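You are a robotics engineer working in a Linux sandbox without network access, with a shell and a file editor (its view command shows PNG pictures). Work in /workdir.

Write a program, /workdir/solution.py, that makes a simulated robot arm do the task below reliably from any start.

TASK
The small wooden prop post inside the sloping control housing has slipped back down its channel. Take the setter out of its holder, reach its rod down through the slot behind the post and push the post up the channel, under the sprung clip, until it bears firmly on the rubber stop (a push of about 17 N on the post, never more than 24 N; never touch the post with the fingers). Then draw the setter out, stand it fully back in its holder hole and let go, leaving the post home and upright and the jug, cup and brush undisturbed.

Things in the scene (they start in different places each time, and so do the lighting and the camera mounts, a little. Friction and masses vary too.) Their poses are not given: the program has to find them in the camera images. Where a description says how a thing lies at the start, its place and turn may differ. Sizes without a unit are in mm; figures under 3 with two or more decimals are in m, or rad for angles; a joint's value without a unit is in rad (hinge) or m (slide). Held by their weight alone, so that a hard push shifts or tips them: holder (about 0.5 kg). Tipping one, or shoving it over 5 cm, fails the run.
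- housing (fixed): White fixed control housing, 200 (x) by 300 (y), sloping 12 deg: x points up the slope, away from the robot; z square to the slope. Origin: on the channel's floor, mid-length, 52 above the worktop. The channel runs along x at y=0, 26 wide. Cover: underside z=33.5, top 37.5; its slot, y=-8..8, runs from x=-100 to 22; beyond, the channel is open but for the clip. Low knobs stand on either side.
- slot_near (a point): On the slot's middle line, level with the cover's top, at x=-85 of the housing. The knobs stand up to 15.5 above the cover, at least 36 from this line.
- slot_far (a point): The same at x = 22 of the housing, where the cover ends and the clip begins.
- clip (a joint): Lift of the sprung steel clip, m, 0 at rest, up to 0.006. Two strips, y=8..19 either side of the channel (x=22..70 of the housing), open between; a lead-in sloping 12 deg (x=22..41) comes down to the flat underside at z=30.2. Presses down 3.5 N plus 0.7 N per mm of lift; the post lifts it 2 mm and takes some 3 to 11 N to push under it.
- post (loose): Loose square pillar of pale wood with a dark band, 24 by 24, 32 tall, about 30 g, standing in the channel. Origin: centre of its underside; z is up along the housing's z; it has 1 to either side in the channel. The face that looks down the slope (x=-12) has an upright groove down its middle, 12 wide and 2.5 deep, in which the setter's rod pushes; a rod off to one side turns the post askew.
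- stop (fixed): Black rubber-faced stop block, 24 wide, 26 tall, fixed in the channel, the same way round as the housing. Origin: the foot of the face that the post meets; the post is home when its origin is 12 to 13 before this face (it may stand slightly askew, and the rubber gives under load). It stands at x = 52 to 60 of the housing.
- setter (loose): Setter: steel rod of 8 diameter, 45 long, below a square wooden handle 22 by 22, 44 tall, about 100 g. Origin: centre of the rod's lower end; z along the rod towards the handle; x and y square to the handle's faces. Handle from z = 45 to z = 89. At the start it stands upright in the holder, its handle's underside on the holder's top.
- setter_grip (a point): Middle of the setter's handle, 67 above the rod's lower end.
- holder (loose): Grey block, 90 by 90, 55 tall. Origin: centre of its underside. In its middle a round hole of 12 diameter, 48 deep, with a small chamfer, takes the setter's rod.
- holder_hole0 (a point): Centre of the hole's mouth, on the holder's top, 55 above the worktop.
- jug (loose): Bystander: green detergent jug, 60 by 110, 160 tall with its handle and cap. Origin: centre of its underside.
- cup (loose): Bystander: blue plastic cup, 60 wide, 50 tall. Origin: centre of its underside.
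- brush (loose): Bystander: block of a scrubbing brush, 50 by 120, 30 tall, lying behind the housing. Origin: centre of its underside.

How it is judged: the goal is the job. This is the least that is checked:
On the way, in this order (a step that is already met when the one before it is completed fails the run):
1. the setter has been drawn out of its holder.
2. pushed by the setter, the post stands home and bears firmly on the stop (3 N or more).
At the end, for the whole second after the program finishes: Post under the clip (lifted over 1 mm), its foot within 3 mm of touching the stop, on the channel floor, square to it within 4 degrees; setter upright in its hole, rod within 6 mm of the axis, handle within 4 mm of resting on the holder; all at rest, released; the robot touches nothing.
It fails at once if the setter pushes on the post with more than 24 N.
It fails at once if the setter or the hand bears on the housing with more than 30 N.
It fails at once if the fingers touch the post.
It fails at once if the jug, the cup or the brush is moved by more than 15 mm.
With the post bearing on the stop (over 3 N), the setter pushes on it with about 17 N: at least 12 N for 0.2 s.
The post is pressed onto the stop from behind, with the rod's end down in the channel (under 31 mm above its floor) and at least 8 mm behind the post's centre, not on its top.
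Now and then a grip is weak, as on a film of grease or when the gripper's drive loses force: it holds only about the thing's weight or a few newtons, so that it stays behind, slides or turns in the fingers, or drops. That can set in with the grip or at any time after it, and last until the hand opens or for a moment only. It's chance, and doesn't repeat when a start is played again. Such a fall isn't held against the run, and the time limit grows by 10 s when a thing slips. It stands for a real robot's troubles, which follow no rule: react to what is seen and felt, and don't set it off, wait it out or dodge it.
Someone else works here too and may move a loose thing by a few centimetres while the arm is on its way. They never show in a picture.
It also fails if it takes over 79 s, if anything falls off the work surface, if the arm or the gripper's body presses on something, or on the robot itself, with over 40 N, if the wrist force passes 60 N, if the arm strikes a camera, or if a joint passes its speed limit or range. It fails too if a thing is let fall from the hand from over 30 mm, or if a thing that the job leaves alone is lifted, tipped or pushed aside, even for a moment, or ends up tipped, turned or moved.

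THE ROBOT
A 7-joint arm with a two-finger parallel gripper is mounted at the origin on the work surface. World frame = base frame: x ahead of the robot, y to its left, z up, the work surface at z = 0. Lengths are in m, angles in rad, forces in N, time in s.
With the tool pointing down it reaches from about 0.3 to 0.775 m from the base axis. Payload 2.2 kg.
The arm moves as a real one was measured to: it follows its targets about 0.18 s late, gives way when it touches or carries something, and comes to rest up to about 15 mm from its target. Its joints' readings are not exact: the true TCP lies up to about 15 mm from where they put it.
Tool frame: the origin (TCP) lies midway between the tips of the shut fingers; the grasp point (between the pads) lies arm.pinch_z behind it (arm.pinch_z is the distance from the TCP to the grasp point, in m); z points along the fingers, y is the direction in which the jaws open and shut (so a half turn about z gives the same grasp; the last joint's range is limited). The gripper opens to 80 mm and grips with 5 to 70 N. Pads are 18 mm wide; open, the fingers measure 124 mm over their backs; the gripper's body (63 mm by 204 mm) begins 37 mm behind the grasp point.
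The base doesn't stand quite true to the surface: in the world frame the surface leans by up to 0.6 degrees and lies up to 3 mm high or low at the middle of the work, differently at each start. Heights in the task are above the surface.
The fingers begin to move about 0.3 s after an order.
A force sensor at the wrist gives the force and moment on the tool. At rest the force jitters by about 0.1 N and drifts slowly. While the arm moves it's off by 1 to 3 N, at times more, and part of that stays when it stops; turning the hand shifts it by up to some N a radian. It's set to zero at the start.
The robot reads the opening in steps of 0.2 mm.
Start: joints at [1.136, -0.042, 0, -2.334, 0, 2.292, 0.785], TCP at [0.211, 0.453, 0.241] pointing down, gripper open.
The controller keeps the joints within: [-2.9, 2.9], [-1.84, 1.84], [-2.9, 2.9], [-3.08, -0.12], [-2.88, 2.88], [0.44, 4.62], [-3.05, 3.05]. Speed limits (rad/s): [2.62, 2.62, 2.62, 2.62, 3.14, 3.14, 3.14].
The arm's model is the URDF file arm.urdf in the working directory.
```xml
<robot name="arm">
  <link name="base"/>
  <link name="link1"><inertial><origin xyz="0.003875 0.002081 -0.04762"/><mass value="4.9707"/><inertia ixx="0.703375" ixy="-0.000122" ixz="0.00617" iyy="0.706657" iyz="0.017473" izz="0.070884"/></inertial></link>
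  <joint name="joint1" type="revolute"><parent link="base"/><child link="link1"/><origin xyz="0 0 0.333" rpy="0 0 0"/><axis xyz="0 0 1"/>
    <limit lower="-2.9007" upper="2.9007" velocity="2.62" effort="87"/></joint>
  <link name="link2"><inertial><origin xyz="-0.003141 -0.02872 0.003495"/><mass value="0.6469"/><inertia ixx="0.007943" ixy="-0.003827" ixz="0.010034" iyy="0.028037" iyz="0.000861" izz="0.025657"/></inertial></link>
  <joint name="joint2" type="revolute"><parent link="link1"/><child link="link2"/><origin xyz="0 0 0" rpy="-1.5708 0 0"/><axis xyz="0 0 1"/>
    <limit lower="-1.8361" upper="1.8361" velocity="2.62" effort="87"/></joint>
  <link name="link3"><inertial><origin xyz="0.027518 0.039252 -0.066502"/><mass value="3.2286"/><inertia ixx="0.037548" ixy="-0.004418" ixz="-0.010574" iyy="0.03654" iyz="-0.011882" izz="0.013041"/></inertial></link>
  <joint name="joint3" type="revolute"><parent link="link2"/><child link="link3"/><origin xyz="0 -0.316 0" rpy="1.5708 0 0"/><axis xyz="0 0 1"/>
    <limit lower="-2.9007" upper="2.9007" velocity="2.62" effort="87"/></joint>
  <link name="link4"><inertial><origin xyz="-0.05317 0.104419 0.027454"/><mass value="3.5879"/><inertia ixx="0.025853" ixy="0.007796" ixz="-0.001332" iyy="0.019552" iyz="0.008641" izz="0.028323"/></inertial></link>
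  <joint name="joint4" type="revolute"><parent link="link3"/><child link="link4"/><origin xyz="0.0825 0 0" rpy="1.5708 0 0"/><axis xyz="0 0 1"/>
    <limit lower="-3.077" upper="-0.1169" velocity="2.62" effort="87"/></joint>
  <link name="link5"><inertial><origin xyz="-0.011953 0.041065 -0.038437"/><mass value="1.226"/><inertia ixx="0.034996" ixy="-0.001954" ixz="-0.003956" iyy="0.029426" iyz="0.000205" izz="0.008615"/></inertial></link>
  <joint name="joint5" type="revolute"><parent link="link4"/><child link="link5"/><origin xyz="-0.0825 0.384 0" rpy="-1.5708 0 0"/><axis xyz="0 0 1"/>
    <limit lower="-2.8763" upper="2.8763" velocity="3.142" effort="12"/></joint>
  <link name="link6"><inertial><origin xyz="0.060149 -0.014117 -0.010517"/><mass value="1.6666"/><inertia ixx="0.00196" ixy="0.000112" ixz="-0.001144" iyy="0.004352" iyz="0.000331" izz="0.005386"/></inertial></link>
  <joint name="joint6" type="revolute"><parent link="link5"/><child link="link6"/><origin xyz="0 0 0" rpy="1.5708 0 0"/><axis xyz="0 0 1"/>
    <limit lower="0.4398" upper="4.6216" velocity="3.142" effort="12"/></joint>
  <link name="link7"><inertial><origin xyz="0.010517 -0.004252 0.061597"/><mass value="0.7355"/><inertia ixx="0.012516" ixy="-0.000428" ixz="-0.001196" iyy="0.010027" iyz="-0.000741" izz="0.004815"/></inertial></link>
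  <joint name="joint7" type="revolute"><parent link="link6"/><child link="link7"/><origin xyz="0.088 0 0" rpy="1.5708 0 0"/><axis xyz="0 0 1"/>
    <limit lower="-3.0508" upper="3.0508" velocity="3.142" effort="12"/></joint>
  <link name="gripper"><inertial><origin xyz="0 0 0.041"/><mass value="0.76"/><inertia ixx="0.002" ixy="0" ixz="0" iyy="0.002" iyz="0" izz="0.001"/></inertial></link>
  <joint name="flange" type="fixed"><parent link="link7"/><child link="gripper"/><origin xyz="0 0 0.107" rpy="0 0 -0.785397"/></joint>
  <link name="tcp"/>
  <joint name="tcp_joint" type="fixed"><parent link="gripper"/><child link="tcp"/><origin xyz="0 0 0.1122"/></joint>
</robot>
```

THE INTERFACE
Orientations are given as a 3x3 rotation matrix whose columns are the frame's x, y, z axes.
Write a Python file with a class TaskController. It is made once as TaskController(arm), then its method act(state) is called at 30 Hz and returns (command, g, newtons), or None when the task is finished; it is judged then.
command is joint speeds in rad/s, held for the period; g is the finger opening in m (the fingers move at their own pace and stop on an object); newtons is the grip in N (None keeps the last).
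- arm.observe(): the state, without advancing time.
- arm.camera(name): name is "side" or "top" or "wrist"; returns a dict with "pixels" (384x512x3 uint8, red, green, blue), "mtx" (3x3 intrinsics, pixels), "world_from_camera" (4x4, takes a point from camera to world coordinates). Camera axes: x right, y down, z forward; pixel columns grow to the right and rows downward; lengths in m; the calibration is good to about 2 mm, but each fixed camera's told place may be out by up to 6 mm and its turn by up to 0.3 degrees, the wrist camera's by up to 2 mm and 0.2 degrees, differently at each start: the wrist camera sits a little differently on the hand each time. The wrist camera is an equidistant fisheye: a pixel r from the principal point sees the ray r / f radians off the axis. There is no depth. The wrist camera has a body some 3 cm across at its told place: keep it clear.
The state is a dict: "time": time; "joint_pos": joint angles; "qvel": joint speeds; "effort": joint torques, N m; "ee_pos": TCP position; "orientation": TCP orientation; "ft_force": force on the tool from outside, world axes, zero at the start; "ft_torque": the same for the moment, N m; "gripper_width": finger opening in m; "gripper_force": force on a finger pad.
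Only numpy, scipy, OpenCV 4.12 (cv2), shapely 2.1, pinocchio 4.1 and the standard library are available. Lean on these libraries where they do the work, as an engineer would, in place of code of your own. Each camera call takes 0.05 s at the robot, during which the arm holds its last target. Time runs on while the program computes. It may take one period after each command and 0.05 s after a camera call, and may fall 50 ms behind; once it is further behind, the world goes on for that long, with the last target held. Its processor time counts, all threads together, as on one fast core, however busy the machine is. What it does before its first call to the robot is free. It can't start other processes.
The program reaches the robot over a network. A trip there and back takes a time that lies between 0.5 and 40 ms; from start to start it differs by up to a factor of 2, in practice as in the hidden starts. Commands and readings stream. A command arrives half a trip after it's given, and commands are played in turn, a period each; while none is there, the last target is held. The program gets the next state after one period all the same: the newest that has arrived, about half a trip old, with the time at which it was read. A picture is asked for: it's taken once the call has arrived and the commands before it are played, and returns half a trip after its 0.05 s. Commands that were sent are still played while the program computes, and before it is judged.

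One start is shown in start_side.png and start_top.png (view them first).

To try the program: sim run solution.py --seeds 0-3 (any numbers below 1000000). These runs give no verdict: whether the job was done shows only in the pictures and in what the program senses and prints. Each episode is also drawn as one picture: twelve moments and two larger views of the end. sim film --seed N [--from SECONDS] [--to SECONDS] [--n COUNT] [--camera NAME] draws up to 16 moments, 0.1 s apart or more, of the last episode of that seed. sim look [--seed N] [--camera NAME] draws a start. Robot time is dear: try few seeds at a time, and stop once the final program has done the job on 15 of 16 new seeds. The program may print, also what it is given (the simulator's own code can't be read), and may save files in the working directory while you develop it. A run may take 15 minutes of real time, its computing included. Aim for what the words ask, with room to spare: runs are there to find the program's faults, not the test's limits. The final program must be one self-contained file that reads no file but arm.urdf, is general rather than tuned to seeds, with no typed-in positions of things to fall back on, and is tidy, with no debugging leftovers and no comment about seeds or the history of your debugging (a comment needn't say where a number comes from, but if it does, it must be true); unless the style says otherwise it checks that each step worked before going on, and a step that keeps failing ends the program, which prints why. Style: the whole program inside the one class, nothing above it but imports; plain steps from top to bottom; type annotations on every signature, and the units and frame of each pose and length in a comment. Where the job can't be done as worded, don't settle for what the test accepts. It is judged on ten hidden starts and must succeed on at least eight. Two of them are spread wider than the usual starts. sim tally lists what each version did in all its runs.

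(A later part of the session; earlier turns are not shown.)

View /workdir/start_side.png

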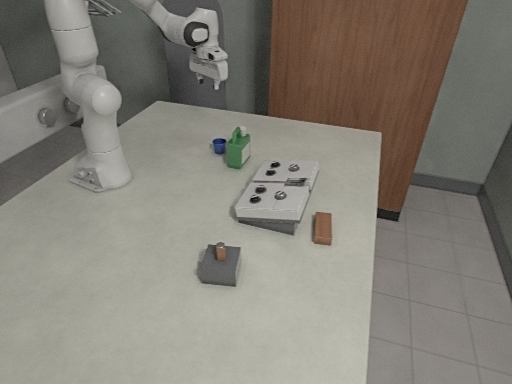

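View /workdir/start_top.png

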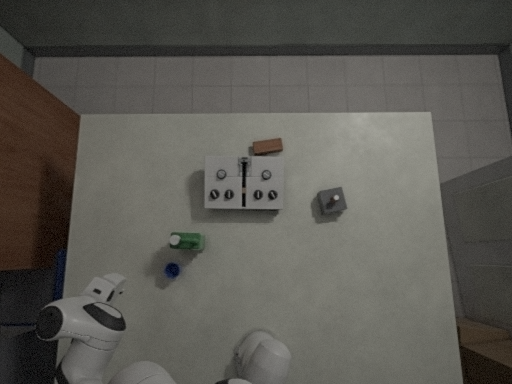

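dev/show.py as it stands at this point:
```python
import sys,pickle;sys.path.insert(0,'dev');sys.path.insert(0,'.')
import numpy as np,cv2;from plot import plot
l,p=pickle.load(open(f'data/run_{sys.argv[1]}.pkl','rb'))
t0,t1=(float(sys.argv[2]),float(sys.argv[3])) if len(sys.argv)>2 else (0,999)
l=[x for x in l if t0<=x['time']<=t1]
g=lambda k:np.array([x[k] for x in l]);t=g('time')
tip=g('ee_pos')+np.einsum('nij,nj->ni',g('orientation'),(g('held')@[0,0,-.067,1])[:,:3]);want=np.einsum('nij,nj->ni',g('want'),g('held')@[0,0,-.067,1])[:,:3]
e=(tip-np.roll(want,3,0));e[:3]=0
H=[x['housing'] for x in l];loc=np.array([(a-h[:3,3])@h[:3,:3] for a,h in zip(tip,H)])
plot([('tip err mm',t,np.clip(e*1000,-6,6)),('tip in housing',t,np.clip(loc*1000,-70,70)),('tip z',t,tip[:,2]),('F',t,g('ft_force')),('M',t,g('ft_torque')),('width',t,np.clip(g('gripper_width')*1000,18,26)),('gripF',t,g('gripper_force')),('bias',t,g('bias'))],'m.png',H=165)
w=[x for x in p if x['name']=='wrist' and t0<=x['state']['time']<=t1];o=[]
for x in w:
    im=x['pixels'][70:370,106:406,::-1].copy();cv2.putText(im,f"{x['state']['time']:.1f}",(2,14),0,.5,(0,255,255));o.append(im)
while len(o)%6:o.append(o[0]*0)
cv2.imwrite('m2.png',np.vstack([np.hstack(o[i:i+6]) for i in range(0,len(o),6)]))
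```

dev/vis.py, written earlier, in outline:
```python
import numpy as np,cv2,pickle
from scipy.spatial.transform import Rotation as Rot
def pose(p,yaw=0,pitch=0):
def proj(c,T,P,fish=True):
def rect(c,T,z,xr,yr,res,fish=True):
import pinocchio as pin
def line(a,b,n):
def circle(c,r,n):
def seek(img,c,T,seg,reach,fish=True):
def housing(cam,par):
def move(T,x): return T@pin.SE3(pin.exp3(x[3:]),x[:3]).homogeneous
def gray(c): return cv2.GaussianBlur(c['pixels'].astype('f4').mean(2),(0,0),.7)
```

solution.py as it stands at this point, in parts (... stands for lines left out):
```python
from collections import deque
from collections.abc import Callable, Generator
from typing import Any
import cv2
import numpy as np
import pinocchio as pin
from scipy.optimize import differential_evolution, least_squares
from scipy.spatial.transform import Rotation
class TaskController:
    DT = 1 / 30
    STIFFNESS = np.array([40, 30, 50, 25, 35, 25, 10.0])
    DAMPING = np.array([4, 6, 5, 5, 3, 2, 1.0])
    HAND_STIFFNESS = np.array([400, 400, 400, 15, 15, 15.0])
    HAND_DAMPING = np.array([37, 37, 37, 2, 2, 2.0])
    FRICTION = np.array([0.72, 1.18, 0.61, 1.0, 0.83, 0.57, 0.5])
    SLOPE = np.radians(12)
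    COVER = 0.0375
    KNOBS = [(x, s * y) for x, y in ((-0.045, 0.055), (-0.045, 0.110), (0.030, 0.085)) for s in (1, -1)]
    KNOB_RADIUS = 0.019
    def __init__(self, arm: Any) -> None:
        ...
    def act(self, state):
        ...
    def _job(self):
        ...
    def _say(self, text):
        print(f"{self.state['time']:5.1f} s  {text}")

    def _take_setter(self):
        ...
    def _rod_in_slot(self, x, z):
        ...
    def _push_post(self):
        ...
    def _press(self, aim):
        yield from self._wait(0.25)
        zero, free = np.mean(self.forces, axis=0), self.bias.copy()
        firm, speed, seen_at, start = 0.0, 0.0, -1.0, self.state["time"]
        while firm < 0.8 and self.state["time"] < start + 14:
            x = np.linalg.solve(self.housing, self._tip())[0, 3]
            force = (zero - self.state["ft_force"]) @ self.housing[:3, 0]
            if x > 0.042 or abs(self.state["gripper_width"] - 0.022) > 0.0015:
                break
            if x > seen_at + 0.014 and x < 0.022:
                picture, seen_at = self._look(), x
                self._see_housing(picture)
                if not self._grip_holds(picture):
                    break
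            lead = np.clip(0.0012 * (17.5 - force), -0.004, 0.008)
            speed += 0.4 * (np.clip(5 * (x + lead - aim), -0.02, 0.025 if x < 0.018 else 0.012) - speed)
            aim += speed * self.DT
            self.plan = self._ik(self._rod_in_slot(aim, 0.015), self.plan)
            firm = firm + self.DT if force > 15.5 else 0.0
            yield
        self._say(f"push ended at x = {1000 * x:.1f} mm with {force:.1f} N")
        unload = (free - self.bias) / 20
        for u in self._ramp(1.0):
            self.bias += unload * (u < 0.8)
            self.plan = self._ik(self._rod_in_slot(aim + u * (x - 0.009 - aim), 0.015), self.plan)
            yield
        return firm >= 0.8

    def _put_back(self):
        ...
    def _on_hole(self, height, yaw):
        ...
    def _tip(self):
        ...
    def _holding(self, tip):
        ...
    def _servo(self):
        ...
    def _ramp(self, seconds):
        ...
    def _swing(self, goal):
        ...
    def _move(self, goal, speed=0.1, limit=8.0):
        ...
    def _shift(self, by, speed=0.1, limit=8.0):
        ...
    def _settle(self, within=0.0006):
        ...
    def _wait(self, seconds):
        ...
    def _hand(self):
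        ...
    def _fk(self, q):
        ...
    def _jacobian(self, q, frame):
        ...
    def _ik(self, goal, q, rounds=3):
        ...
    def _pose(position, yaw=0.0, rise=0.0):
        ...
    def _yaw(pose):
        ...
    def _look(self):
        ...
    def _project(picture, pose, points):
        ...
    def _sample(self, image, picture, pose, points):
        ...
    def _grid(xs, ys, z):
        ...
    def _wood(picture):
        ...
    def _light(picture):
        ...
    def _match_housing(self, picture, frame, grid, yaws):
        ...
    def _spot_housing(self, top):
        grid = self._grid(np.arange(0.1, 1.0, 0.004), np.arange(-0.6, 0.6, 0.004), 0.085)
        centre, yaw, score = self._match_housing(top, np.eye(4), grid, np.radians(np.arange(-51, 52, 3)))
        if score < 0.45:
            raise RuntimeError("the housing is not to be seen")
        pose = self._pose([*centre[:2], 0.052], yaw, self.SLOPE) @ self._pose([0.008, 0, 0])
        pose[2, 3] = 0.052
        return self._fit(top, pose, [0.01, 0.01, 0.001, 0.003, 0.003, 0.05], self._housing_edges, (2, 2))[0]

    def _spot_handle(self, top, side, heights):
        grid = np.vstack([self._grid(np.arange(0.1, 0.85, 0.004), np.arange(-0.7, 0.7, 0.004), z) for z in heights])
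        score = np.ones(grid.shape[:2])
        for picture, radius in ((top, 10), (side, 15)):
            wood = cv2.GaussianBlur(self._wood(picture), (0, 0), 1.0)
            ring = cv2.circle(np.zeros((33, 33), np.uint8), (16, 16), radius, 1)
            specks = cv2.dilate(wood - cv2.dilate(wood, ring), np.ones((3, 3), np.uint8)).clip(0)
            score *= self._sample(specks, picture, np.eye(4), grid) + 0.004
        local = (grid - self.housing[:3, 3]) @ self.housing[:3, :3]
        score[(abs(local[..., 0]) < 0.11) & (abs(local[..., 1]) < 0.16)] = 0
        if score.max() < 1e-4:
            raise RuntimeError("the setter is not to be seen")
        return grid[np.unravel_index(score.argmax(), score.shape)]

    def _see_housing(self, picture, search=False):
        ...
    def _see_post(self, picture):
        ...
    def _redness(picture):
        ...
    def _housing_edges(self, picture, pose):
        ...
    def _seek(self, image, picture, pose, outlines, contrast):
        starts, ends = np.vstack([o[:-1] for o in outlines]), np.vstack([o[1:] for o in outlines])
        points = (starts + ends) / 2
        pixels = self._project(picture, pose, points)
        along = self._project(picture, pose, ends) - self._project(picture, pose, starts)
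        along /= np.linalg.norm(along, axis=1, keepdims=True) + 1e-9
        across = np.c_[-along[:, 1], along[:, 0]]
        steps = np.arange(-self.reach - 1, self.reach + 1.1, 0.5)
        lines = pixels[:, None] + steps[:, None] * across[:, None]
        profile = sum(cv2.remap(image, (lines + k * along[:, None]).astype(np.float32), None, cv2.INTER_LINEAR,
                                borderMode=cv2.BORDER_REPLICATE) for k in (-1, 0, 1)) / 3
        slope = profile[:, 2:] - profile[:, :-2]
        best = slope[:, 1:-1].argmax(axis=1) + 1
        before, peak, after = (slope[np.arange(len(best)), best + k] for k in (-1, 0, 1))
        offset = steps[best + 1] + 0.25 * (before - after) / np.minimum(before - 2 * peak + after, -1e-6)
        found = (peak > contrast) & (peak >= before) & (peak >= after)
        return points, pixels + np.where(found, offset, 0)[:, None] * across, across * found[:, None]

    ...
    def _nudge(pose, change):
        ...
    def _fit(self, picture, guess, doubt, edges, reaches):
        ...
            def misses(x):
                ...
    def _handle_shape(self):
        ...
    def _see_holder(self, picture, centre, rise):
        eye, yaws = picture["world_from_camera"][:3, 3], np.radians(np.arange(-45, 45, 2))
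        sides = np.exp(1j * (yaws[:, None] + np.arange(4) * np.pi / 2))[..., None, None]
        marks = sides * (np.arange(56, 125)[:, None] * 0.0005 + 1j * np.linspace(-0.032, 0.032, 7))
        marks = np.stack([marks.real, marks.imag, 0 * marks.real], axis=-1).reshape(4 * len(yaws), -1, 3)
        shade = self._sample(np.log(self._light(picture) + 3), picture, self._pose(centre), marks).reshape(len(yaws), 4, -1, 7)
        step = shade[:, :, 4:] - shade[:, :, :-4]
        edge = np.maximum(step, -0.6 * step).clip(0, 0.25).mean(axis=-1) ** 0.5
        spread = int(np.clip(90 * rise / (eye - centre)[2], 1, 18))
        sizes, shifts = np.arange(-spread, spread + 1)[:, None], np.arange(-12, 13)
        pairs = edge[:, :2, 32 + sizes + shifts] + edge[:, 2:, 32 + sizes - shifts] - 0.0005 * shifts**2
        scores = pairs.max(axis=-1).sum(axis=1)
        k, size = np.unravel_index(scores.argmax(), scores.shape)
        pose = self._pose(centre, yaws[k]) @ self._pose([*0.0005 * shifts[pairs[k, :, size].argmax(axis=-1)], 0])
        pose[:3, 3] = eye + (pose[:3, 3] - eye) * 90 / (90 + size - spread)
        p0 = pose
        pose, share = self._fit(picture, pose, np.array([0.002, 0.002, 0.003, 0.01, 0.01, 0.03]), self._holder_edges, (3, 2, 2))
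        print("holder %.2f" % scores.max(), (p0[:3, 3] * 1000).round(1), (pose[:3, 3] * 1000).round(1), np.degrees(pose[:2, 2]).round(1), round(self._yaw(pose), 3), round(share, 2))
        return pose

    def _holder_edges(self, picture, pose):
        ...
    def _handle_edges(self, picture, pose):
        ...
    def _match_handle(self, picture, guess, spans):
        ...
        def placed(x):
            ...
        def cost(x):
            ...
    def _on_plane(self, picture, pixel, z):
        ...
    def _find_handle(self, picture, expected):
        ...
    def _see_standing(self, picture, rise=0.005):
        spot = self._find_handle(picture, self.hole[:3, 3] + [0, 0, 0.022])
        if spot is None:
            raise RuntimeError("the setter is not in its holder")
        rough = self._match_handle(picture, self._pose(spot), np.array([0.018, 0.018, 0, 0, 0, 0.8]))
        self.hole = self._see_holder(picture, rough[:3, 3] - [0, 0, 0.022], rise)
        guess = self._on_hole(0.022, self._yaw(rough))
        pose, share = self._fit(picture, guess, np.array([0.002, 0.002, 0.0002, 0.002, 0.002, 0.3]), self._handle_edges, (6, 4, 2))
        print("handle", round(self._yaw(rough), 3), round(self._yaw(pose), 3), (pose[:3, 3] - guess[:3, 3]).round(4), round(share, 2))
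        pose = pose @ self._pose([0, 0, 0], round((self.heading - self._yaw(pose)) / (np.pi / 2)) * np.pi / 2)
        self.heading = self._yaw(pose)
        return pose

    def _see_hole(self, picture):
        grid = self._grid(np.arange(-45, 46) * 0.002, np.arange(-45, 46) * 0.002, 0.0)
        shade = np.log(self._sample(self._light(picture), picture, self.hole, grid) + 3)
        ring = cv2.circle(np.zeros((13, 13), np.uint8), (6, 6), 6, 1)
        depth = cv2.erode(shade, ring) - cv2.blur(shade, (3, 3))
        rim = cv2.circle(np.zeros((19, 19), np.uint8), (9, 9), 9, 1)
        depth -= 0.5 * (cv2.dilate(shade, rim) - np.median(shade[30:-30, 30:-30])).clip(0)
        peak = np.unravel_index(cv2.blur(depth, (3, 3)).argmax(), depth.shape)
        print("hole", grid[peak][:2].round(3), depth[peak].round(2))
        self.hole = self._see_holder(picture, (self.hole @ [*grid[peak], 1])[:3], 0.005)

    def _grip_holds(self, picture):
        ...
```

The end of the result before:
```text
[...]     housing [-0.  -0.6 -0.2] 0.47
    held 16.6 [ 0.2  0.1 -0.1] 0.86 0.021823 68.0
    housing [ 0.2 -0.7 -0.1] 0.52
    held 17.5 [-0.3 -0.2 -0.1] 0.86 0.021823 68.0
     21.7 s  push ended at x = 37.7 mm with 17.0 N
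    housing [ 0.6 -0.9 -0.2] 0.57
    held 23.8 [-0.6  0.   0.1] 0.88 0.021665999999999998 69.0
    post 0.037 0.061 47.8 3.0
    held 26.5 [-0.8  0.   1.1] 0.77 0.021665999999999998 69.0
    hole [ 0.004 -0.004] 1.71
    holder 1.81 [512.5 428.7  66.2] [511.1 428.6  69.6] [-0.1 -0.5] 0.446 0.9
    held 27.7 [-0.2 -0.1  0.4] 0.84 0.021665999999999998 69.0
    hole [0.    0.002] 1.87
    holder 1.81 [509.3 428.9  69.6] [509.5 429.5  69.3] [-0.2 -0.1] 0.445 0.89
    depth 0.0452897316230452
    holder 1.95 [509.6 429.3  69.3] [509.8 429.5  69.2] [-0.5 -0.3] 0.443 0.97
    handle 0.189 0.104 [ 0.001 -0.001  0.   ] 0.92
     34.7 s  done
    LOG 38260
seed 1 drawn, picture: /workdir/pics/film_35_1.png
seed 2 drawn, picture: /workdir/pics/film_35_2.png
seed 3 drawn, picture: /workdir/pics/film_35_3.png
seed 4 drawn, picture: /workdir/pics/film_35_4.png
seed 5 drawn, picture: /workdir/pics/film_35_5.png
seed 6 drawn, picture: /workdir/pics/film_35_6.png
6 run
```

```bash
cd /workdir; python3 dev/show.py 22229 4 27; cp m.png m3.png; cp m2.png m4.png; python3 dev/show.py 15544 27 42; python3 - <<'E'
import pickle
l,p=pickle.load(open('/workdir/data/run_22229.pkl','rb'))
for a,b in((5.6,8.2),(14.4,16.8)):print([(round(x['time'],2),round(x['gripper_force'],1)) for x in l if a<x['time']<b][::2])
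E
```

View /workdir/m3.png

View /workdir/m2.png

View /workdir/m4.png

```text
[(5.66, 0.0), (5.72, 0.0), (5.79, 0.0), (5.86, 0.0), (5.92, 0.0), (5.99, 0.0), (6.06, 0.0), (6.12, 0.0), (6.19, 0.0), (6.26, 0.0), (6.33, 70.0), (6.39, 70.0), (6.46, 70.0), (6.53, 16.6), (6.64, 3.0), (6.71, 2.9), (6.78, 2.9), (6.84, 2.9), (6.91, 2.9), (6.97, 2.9), (7.04, 2.9), (7.11, 2.9), (7.17, 2.9), (7.24, 2.9), (7.31, 2.9), (7.38, 2.9), (7.44, 2.9), (7.51, 2.9), (7.58, 2.9), (7.69, 2.9), (7.76, 2.9), (7.83, 2.9), (7.89, 2.9), (7.96, 2.9), (8.03, 2.9), (8.09, 2.9), (8.16, 2.9)]
[(14.42, 0.0), (14.53, 0.0), (14.6, 0.0), (14.67, 0.0), (14.73, 0.0), (14.8, 0.0), (14.87, 0.0), (14.93, 0.0), (15.0, 0.0), (15.07, 0.0), (15.13, 0.1), (15.2, 70.0), (15.27, 70.0), (15.33, 70.0), (15.45, 6.2), (15.52, 6.0), (15.58, 6.0), (15.65, 6.0), (15.72, 6.0), (15.78, 6.0), (15.85, 6.0), (15.92, 6.0), (15.98, 6.0), (16.05, 6.0), (16.12, 6.0), (16.18, 70.0), (16.25, 70.0), (16.32, 70.0), (16.38, 70.0), (16.5, 70.0), (16.57, 70.0), (16.63, 70.0), (16.7, 70.0), (16.77, 70.0)]
```

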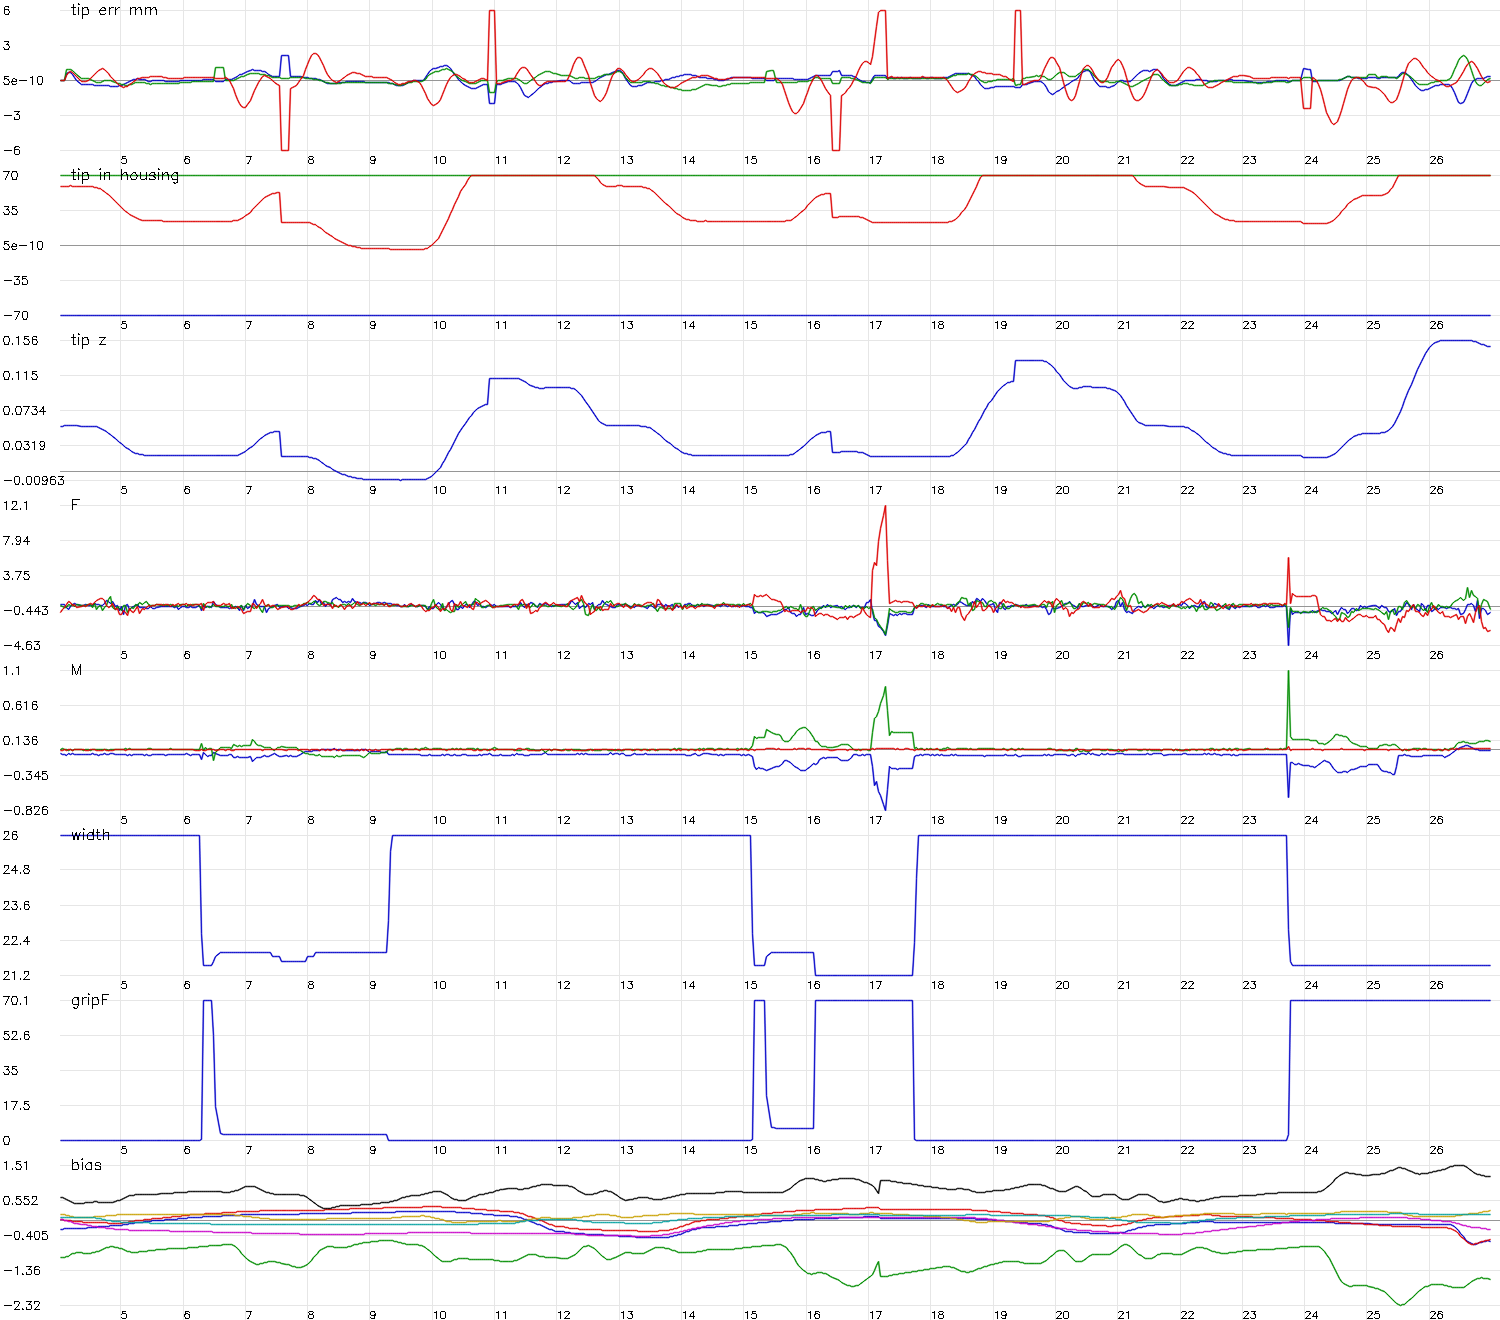

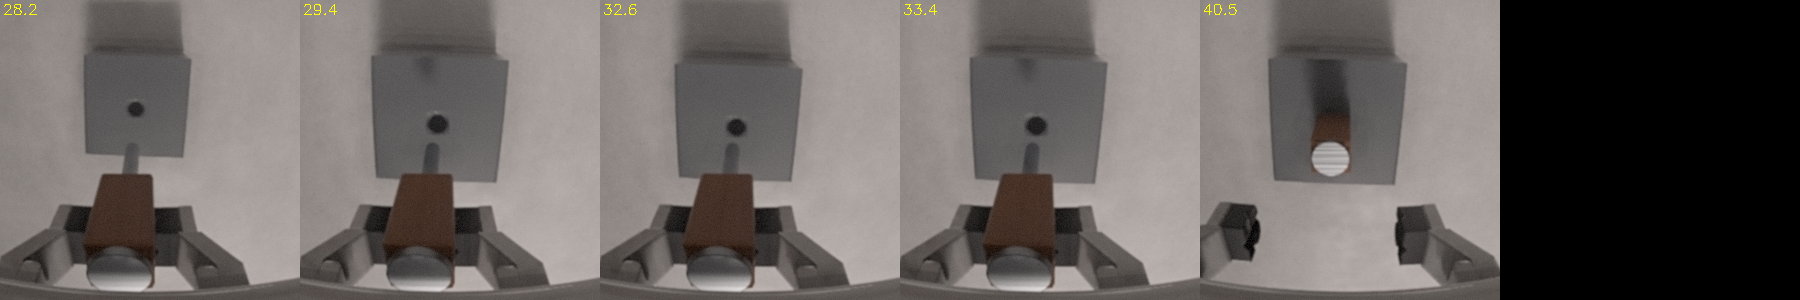

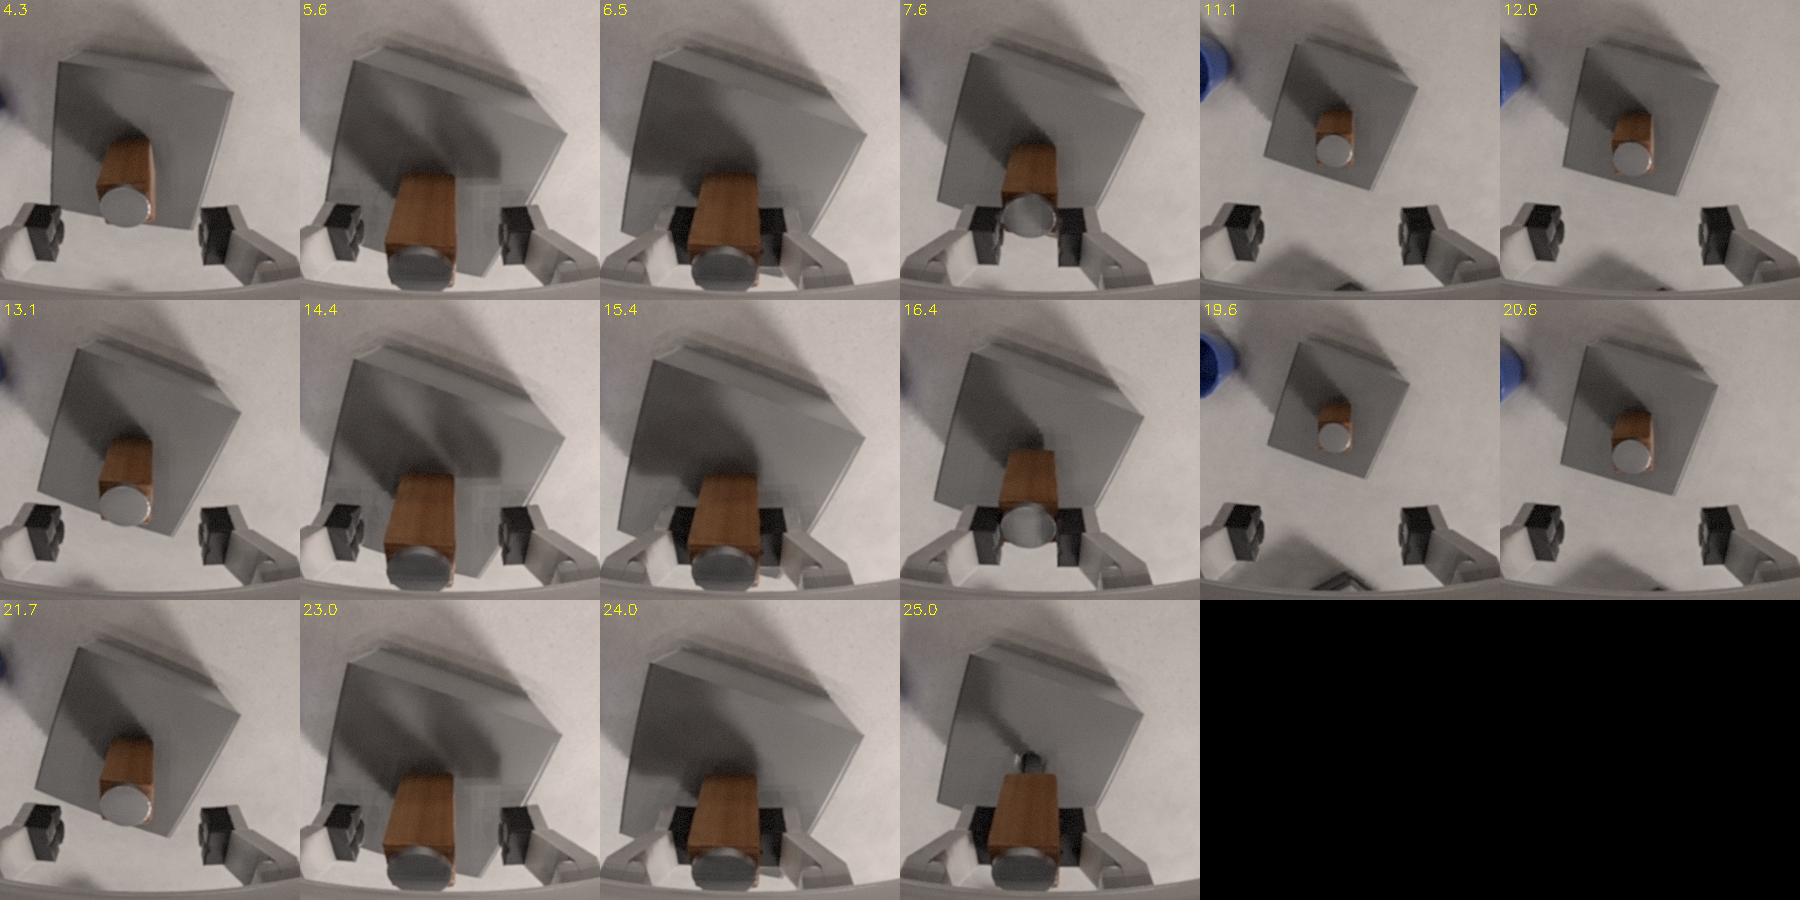

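```bash
cd /workdir; cat > dev/t_hole.py <<'E'
import sys,glob,io,contextlib;sys.path.insert(0,'dev');sys.path.insert(0,'.')
from vis import *;from solution import TaskController as B
np.set_printoptions(precision=1,suppress=True,linewidth=150)
class A: pinch_z=.0088
c=B(A);o=[]
for f in sorted(glob.glob('data/run_*.pkl')):
    l,p=pickle.load(open(f,'rb'));p=[x for x in p if x['name']=='wrist']
    for i,x in enumerate(p[:-1]):
        H=p[i+1]['hole']
        if H is None or i<10 or x['state']['gripper_width']>.03 or np.linalg.norm(x['state']['ee_pos'][:2]-H[:2,3])>.03 or x['state']['ee_pos'][2]<.14: continue
        x=dict(x,fisheye=True);s=np.arange(-90,90)*.00015
        im=c._sample(x['pixels'],x,H,c._grid(s,s,0.))[...,::-1];im=(255*(im/160).clip(0,1)**.7).astype('u1');cv2.circle(im,(90,90),40,(0,255,0));cv2.putText(im,f[9:-4],(2,12),0,.4,(0,255,255));o.append(im)
while len(o)%8:o.append(o[0]*0)
cv2.imwrite('m.png',np.vstack([np.hstack(o[i:i+8]) for i in range(0,len(o),8)]))
E
python3 dev/t_hole.py
```

View /workdir/m.png

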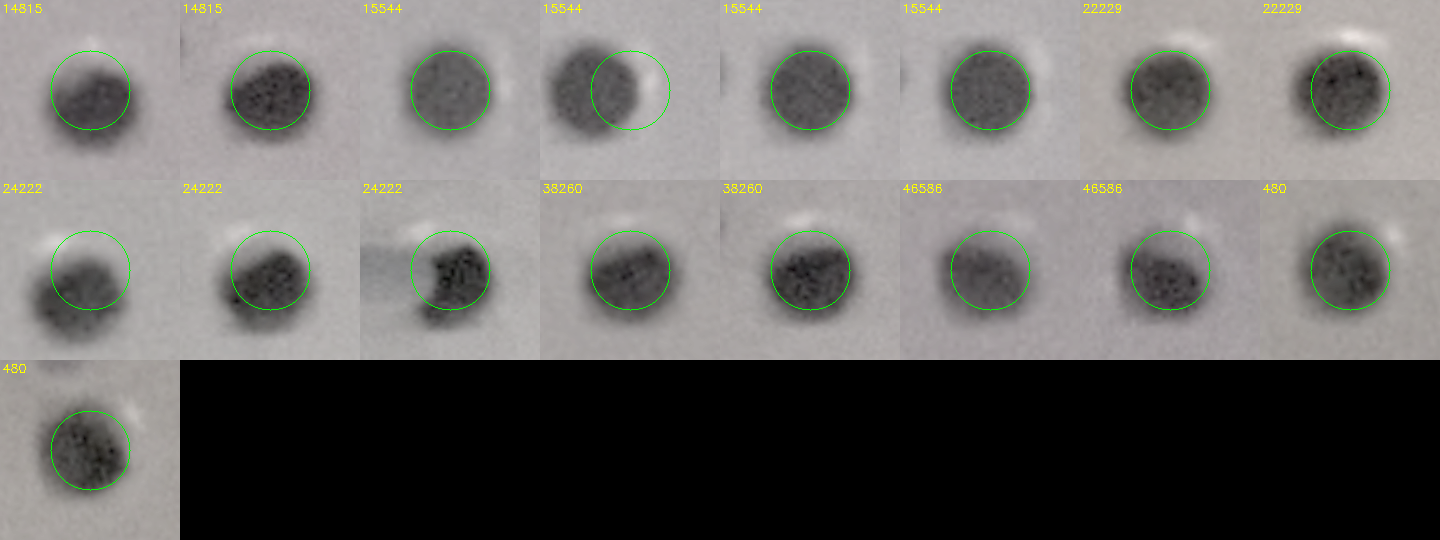

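```bash
cd /workdir; cp solution.py dev/v2.py; cat > dev/t_hold2.py <<'E'
import sys,glob,io,contextlib,re;sys.path.insert(0,'dev');sys.path.insert(0,'.')
from vis import *
np.set_printoptions(precision=1,suppress=True,linewidth=250)
class A: pinch_z=.0088
src=open('dev/v2.py').read()
def variant(free,shift,reaches):
    s=src.replace("np.arange(-12, 13)",f"np.arange(-{shift},{shift}+1)").replace("self._holder_edges, (3, 2, 2)",f"self._holder_edges, {reaches}")
    s=s.replace("        best = slope[:, 1:-1]",f"        if contrast==1.0: slope=np.maximum(slope,-{free}*slope)\n        best = slope[:, 1:-1]")
    s=s.replace("        self.hole = self._see_holder(picture, rough","        rough=self._fit(picture, rough, np.array([0.003, 0.003, 0.0002, 0.01, 0.01, 0.3]), self._handle_edges, (6, 4, 2))[0]\n        self.hole = self._see_holder(picture, rough")
    s=s.replace("""        self.hole = self._see_holder(picture, (self.hole @ [*grid[peak], 1])[:3], 0.005)""","""        near=np.linalg.norm(grid-grid[peak],axis=2)<.011;w=(np.median(shade[near.nonzero()[0].min()-3:near.nonzero()[0].max()+4,near.nonzero()[1].min()-3:near.nonzero()[1].max()+4])-shade-.2).clip(0,.4)*near
        cen=(grid*w[...,None]).sum((0,1))/w.sum()
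        self.hole = self._see_holder(picture, (self.hole @ [*cen, 1])[:3], 0.005)""")
    g={};exec(s,g);return g['TaskController'](A)
def job(par):
    c=variant(*par);out=[]
    for f in sorted(glob.glob('data/run_*.pkl')):
        l,p=pickle.load(open(f,'rb'));p=[x for x in p if x['name']=='wrist'];Hs=np.array([x['hole'][:3,3] for x in p[2:]]);ref=np.median(Hs,0);row=[]
        for i,x in enumerate(p):
            st=x['state']
            if i==0 or np.linalg.norm(st['ee_pos'][:2]-ref[:2])>.04 or (st['gripper_width']<.03 and st['ee_pos'][2]<.14) or st['ee_pos'][2]<.1: continue
            c.hole=c._pose(ref);c.heading=0
            with contextlib.redirect_stdout(io.StringIO()):
                (c._see_hole if st['gripper_width']<.03 else c._see_standing)(dict(x,fisheye=True))
            row.append([*(c.hole[:3,3]-ref)*1000,st['ee_pos'][2]*1000])
        out.append((f,np.array(row)))
    return par,out
from multiprocessing import Pool
for par,out in Pool(4).map(job,[(0,12,(3,2,2)),(0,5,(2,2)),(.6,5,(2,2)),(1,5,(2,1.5))]):
    print(par);R=[]
    for f,r in out:
        X=np.c_[np.ones(len(r)),r[:,3]];e=r[:,:3]-X@np.linalg.lstsq(X,r[:,:3],rcond=None)[0];R.append(e);print(f[9:-4].rjust(6),'z',r[:,2],'xy',np.linalg.norm(e[:,:2],axis=1))
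    print(np.vstack(R).std(0)*10)
E
OMP_NUM_THREADS=1 python3 dev/t_hold2.py
```

```text
(0, 12, (3, 2, 2))
 14815 z [ 0.7  1.3  0.6 -0.6  1.6  1.6] xy [0.5 0.2 0.4 0.9 0.4 0.3]
 15544 z [ 0.7  0.1  0.1 -0.1 -0.3  0.3 -0.2  0.3] xy [0.2 1.4 2.  1.1 3.5 1.4 3.9 1.3]
 22229 z [-1.2  0.5  0.1  0.9  0.6  0.1  0.9  0.6  0.1  1.1  1.2 -5.1] xy [2.5 0.2 0.8 0.6 0.3 0.3 0.6 0.3 0.2 1.9 2.7 2.9]
 24222 z [ 1.   0.4 -0.1  0.7  1.   1.4  0.9  0.4  0.5] xy [0.4 0.  0.2 0.1 0.1 0.2 0.1 0.1 0.4]
 38260 z [-0.1  0.4  0.1  0.7  0.5  0.4] xy [0.3 0.3 0.3 0.2 0.1 0.3]
 46586 z [0.9 0.3 0.7 1.5 0.8 0.7] xy [0.3 0.2 0.2 0.3 0.1 0.2]
   480 z [ 0.4 -0.3 -0.   0.  -0.2 -0. ] xy [0.8 0.3 0.4 0.7 0.3 0.2]
[ 4.8 10.4  8.5]
(0, 5, (2, 2))
 14815 z [0.8 1.3 0.6 1.1 1.6 1.5] xy [0.2 0.2 0.3 0.3 0.3 0.2]
 15544 z [ 0.7  0.1  0.1 -0.1  0.   0.3  0.2  0.3] xy [0.3 0.1 0.1 0.3 0.2 0.2 0.  0.2]
 22229 z [-1.2  0.5  0.1  0.9  0.7  0.1  0.9  1.   0.1  1.2  0.7 -5.2] xy [2.6 0.2 0.9 0.6 0.3 0.3 0.6 2.  0.2 1.8 1.6 2.9]
 24222 z [ 0.9  0.4 -0.1  0.7  1.   1.4  0.9  0.4  0.5] xy [0.4 0.  0.2 0.1 0.1 0.2 0.1 0.1 0.4]
 38260 z [-0.2  0.4  0.1  0.8  0.5  0.4] xy [0.4 0.3 0.3 0.2 0.1 0.3]
 46586 z [0.9 0.2 0.7 1.5 0.7 0.7] xy [0.3 0.2 0.2 0.3 0.1 0.2]
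   480 z [ 0.4 -0.3 -0.  -0.  -0.2 -0.1] xy [0.8 0.3 0.4 0.7 0.3 0.2]
[4.3 6.2 8.3]
(0.6, 5, (2, 2))
 14815 z [1.7 1.4 0.7 1.6 1.7 1.6] xy [0.2 0.1 0.2 0.3 0.3 0.1]
 15544 z [0.9 0.1 0.1 0.4 0.1 0.4 0.2 0.3] xy [0.1 0.2 0.1 0.1 0.1 0.1 0.  0.1]
 22229 z [ 1.6  6.9  0.1  1.4  1.   0.1  1.6  0.8  0.1  1.4  0.6 -3.9] xy [2.9 3.3 1.7 2.5 2.9 1.2 1.8 2.7 1.1 2.3 2.  3.1]
 24222 z [ 0.4  0.3 -0.1  0.7 -0.1  1.3  0.9  0.4  0.5] xy [0.4 0.  0.2 0.2 0.3 0.1 0.1 0.1 0.4]
 38260 z [-0.3  0.2 -0.1 -0.9  0.5  0.3] xy [0.5 0.4 0.2 0.4 0.  0.3]
 46586 z [2.6 0.5 0.6 1.2 0.9 0.8] xy [0.7 0.1 0.4 0.6 0.2 0.3]
   480 z [ 0.4 -0.3 -0.  -0.  -0.2 -0.1] xy [0.8 0.3 0.4 0.7 0.3 0.2]
[ 6.2  9.9 10.9]
(1, 5, (2, 1.5))
 14815 z [2.2 1.5 0.7 2.  1.7 1.6] xy [0.2 0.1 0.2 0.3 0.2 0. ]
 15544 z [0.9 0.1 0.1 0.3 0.1 0.5 0.3 0.3] xy [0.1 0.1 0.1 0.2 0.1 0.1 0.  0.1]
 22229 z [ 0.9  6.8  0.1  1.4  1.   0.2  1.5  0.8  0.3  1.6  0.9 -2.9] xy [3.  3.2 1.7 2.4 2.9 1.2 1.7 2.6 1.1 2.2 2.1 2.7]
 24222 z [ 0.3  0.  -0.1  0.8 -0.8  0.4  0.8  0.4  0.5] xy [0.5 0.1 0.2 0.2 0.4 0.1 0.1 0.1 0.4]
 38260 z [-0.2  0.2 -0.3 -0.6  0.4  0.2] xy [0.4 0.3 0.2 0.3 0.1 0.3]
 46586 z [2.6 0.5 0.6 1.1 0.7 0.7] xy [0.7 0.1 0.4 0.6 0.2 0.3]
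   480 z [ 0.4 -0.4 -0.1 -0.1 -0.3 -0.1] xy [0.9 0.3 0.4 0.7 0.3 0.2]
[ 6.1  9.7 10.1]
```

```bash
cd /workdir; cat > solution.py <<'E'
from collections import deque
from collections.abc import Callable, Generator, Sequence
from itertools import product
from typing import Any

import cv2
import numpy as np
import pinocchio as pin
from scipy.optimize import differential_evolution, least_squares


class TaskController:
    """Takes the setter, pushes the post home with it and stands it back in its holder.

    Units: m, rad, N and s; places in pictures are in pixels. A pose is a 4x4 matrix.
    Frames:
      world    the robot's base, as the joint readings tell it. They are not exact, so each thing
               is measured again with the wrist camera from close by before it is touched.
      tool     at the TCP; z along the fingers, y along the jaws, x towards the wrist camera.
      housing  on the channel's floor, mid-length; x up the channel, z square to the slope.
      hole     at the mouth of the holder's hole; z up.
      handle   at the middle of the setter's handle; z from the rod towards the cap.
      tip      the handle frame moved to the rod's lower end.
    Each step is a generator that yields once per control period.
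    """

    Step = Generator[None, None, Any]
    Picture = dict[str, Any]
    Edges = tuple[np.ndarray, list[np.ndarray], float]  # image, outlines, least step across an edge

    class Dropped(Exception):
        """The setter is neither in the hand nor in its holder."""

    DT = 1 / 30  # s

    # The arm's own servo and its joint friction, fitted to recorded moves.
    JOINT_STIFFNESS = np.array([40, 30, 50, 25, 35, 25, 10.0])  # N m / rad
    JOINT_DAMPING = np.array([4, 6, 5, 5, 3, 2, 1.0])  # N m s / rad
    FLANGE_STIFFNESS = np.array([400, 400, 400, 15, 15, 15.0])  # N / m, then N m / rad
    FLANGE_DAMPING = np.array([37, 37, 37, 2, 2, 2.0])  # N s / m, then N m s / rad
    FRICTION = np.array([0.72, 1.18, 0.61, 1.0, 0.83, 0.57, 0.5])  # N m

    # Shapes. The knobs' layout was measured in wrist pictures.
    COVER = 0.0375  # m, housing z of the cover's top
    KNOBS = [(x, s * y) for x, y in ((-0.045, 0.055), (-0.045, 0.11), (0.03, 0.085)) for s in (1, -1)]  # m, housing
    KNOB_RADIUS = 0.019  # m
    HOLDER_HEIGHT = 0.055  # m
    TIP = np.array([0, 0, -0.067, 1])  # m, handle frame: the rod's lower end
    SEAT = 0.022  # m, hole z of the handle's middle when it rests on the holder

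    GRIP = 70.0  # N on a pad
    OPEN = 0.055  # m between the pads
    PUSH = 17.0  # N on the post
    PUSH_HEIGHT = 0.015  # m, housing z of the rod's end while it pushes

    def __init__(self, arm: Any) -> None:
        self.arm = arm
        self.model = pin.buildModelFromUrdf("arm.urdf")
        self.data = self.model.createData()
        self.tcp, self.flange = self.model.getFrameId("tcp"), self.model.getFrameId("gripper")
        self.wood, self.cap = self._handle_shape()  # m, handle frame
        self.hand_points = self._hand_shape()  # m, tool frame
        self.upright_grip = self._pose([0, 0, -arm.pinch_z]) @ np.diag([1, -1, -1, 1.0])  # handle in the tool frame
        self.held = self.upright_grip  # handle in the tool frame, as last seen
        self.opening = self.OPEN  # m
        self.forces = deque(maxlen=4)  # N, world: the latest wrist readings
        self.trail = deque(maxlen=4)  # rad: the latest planned joint angles
        self.bias = np.zeros(7)  # N m: the outer loop's integral
        self.holder_sightings = []  # height (m, world) and lean (rad about world x and y) of the holder's top
        self.post_home = False
        self.steps = self._job()

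    def act(self, state: dict[str, Any]) -> tuple[np.ndarray, float, float] | None:
        self.state = state
        self.forces.append(np.array(state["ft_force"]))
        if not self.trail:
            self.plan = np.array(state["joint_pos"])  # rad: where the joints should be
            self.target = self.plan.copy()  # rad: what the arm has been told
            self.trail.extend([self.plan] * 4)
        try:
            next(self.steps)
        except StopIteration:
            return None
        except RuntimeError as why:
            self._say(f"giving up: {why}")
            return None
        return self._servo(), self.opening, self.GRIP

    def _say(self, text: str) -> None:
        print(f"{self.state['time']:5.1f} s  {text}")

    # ------------------------------------------------------------------ the job

    def _job(self) -> Step:
        self._survey()
        fallen = False
        for _ in range(7):
            try:
                if fallen and (yield from self._pick_up_fallen()):
                    yield from self._put_back()
                fallen = False
                handle = yield from self._inspect_holder()
                if self.post_home:
                    self._say("done: the post is home and the setter stands in its holder")
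                    return
                if (yield from self._take_setter(handle)):
                    yield from self._push_post()
                    yield from self._put_back()
            except self.Dropped as why:
                self._say(str(why))
                fallen = True
        raise RuntimeError("too many tries")

    def _survey(self) -> None:
        """Find everything roughly with the fixed cameras."""
        top, side = self.arm.camera("top"), self.arm.camera("side")
        self.mount = np.linalg.solve(self._hand(), self._look()["world_from_camera"])  # camera in the tool frame
        self.housing = self._spot_housing(top)  # world
        self.hole = self._pose(self._spot_handle(top, side) - [0, 0, self.SEAT])  # world
        # Jug (green) and cup (blue): world x and y, radius and height, in m.
        self.bystanders = [(self._spot_colour(top, 1, 0.10), 0.085, 0.165), (self._spot_colour(top, 2, 0.04), 0.045, 0.055)]

    def _inspect_holder(self) -> Step:
        """Check from above that the setter stands in its holder; return the handle's world pose."""
        self.opening, self.held = self.OPEN, self.upright_grip
        above = self._pose(self.hole[:3, 3] + [0, 0, 0.09], self._yaw(self.housing) + np.pi / 2)
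        yield from self._travel(self._holding(above))
        for _ in range(2):
            yield from self._wait(0.25)
            handle = self._see_standing(self._look())
            if handle is not None:
                return handle
        raise self.Dropped("the setter is not standing in its holder")

    def _take_setter(self, handle: np.ndarray) -> Step:
        """Grip the handle (world pose) and draw the rod out of the hole; return whether that worked."""
        for lift in (0.08, 0.04, 0.0):  # m above the grip, with a new look at each
            goal = handle @ self._pose([0, 0, lift]) @ np.linalg.inv(self.upright_grip)
            arrived = yield from self._move(goal, 0.1 if lift else 0.05)
            yield from self._settle()
            handle = self._see_standing(self._look(), with_holder=lift > 0)
            if not arrived or handle is None:
                break
        else:
            self.held = np.linalg.solve(self._hand(), handle)
            if np.linalg.norm((self.held - self.upright_grip)[:3, 3]) < 0.005 and (yield from self._close_hand()):
                yield from self._shift(0.015, 0.05)
                if self._grip_unchanged(self._look()) and (yield from self._shift(0.045, 0.12)):
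                    self._say("setter drawn out of its holder")
                    return True
                yield from self._move(goal, 0.03, limit=3)
        self._say("no good hold on the setter: starting again")
        yield from self._let_go()
        return False

    def _push_post(self) -> Step:
        """Reach down behind the post, push it home and draw the rod out again."""
        yield from self._travel(self._in_slot(-0.05, 0.085))
        if not (yield from self._enter_slot()):
            raise RuntimeError("the rod will not go into the slot")
        pressed = False
        for _ in range(4):
            if not self._grip_fit_for_work():
                yield from self._regrip_in_slot()
            elif not pressed:
                pressed = yield from self._press()
            else:
                break
        yield from self._move(self._in_slot(self._tip_x(), 0.052), 0.08, limit=15)
        picture = self._look()
        self._see_housing(picture)
        front = self._see_post(picture)[1]
        self.post_home = pressed and front > 0.050
        self._say(f"the post's front is at x = {1000 * front:.1f} mm: {'home' if self.post_home else 'not home'}")

    def _enter_slot(self) -> Step:
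        """Lower the rod through the slot just behind the post; return whether it went in."""
        for _ in range(3):
            yield from self._wait(0.15)
            for look in range(4):
                picture = self._look()
                self._see_housing(picture, search=look == 0)
                self._grip_unchanged(picture)
                entry = np.clip(self._see_post(picture)[0] - 0.014, -0.092, 0.02)  # m, housing x
                goal = self._in_slot(entry, self.COVER + 0.008)
                close = np.linalg.norm((goal - self._hand())[:3, 3]) < 0.004
                yield from self._move(goal)
                yield from self._settle()
                if close:
                    break
            if close and (yield from self._move(self._in_slot(entry, self.PUSH_HEIGHT), 0.03, limit=6)):
                return True
            self._say("the rod missed the slot")
            yield from self._move(self._in_slot(entry, 0.07), limit=15)
        return False

    def _press(self) -> Step:
        """Push up the channel until the force has stood at PUSH for a while, then back off.

        Returns whether that happened with the post as far up as the stop."""
        yield from self._wait(0.25)
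        zero, unloaded, deadline = np.mean(self.forces, axis=0), self.bias.copy(), self.state["time"] + 14
        aim = self._tip_x()  # m, housing x that the rod's end is steered to
        speed, firm_for, next_look = 0.0, 0.0, aim
        while firm_for < 0.8 and self.state["time"] < deadline:
            x = self._tip_x()
            force = (zero - self.state["ft_force"]) @ self.housing[:3, 0]
            if x > 0.044 or not self._pads_firm():
                break
            if next_look <= x < 0.022:
                picture, next_look = self._look(), x + 0.014
                self._see_housing(picture)
                if not self._grip_unchanged(picture):
                    break
            lead = np.clip(0.0012 * (self.PUSH + 0.5 - force), -0.004, 0.008)  # m that the aim runs ahead of the rod
            speed += 0.4 * (np.clip(5 * (x + lead - aim), -0.02, 0.025 if x < 0.018 else 0.012) - speed)
            aim += speed * self.DT
            self.plan = self._ik(self._in_slot(aim, self.PUSH_HEIGHT), self.plan)
            firm_for = firm_for + self.DT if force > self.PUSH - 1.5 else 0.0
            yield
        self._say(f"push ended at x = {1000 * x:.1f} mm with {force:.1f} N")
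        loaded, start = self.bias.copy(), self.plan
        end = self._ik(self._pose(-0.009 * self.housing[:3, 0]) @ self._hand(), start)
        for share in self._ease(np.linspace(0, 1, 27)):
            self.bias, self.plan = loaded + share * (unloaded - loaded), start + share * (end - start)
            yield
        return firm_for >= 0.8 and x > 0.024

    def _regrip_in_slot(self) -> Step:
        """Stand the rod on the channel's floor, where the slot and the fingers keep it up, and grip it afresh."""
        self._say("the grip is weak or has slipped: gripping again in the slot")
        x = self._tip_x()
        yield from self._move(self._in_slot(x, 0.0), 0.02, limit=3)
        self.opening, self.held = 0.032, self.upright_grip
        yield from self._wait(0.45)
        yield from self._move(self._in_slot(x, 0.001), 0.04)
        if (yield from self._close_hand()):
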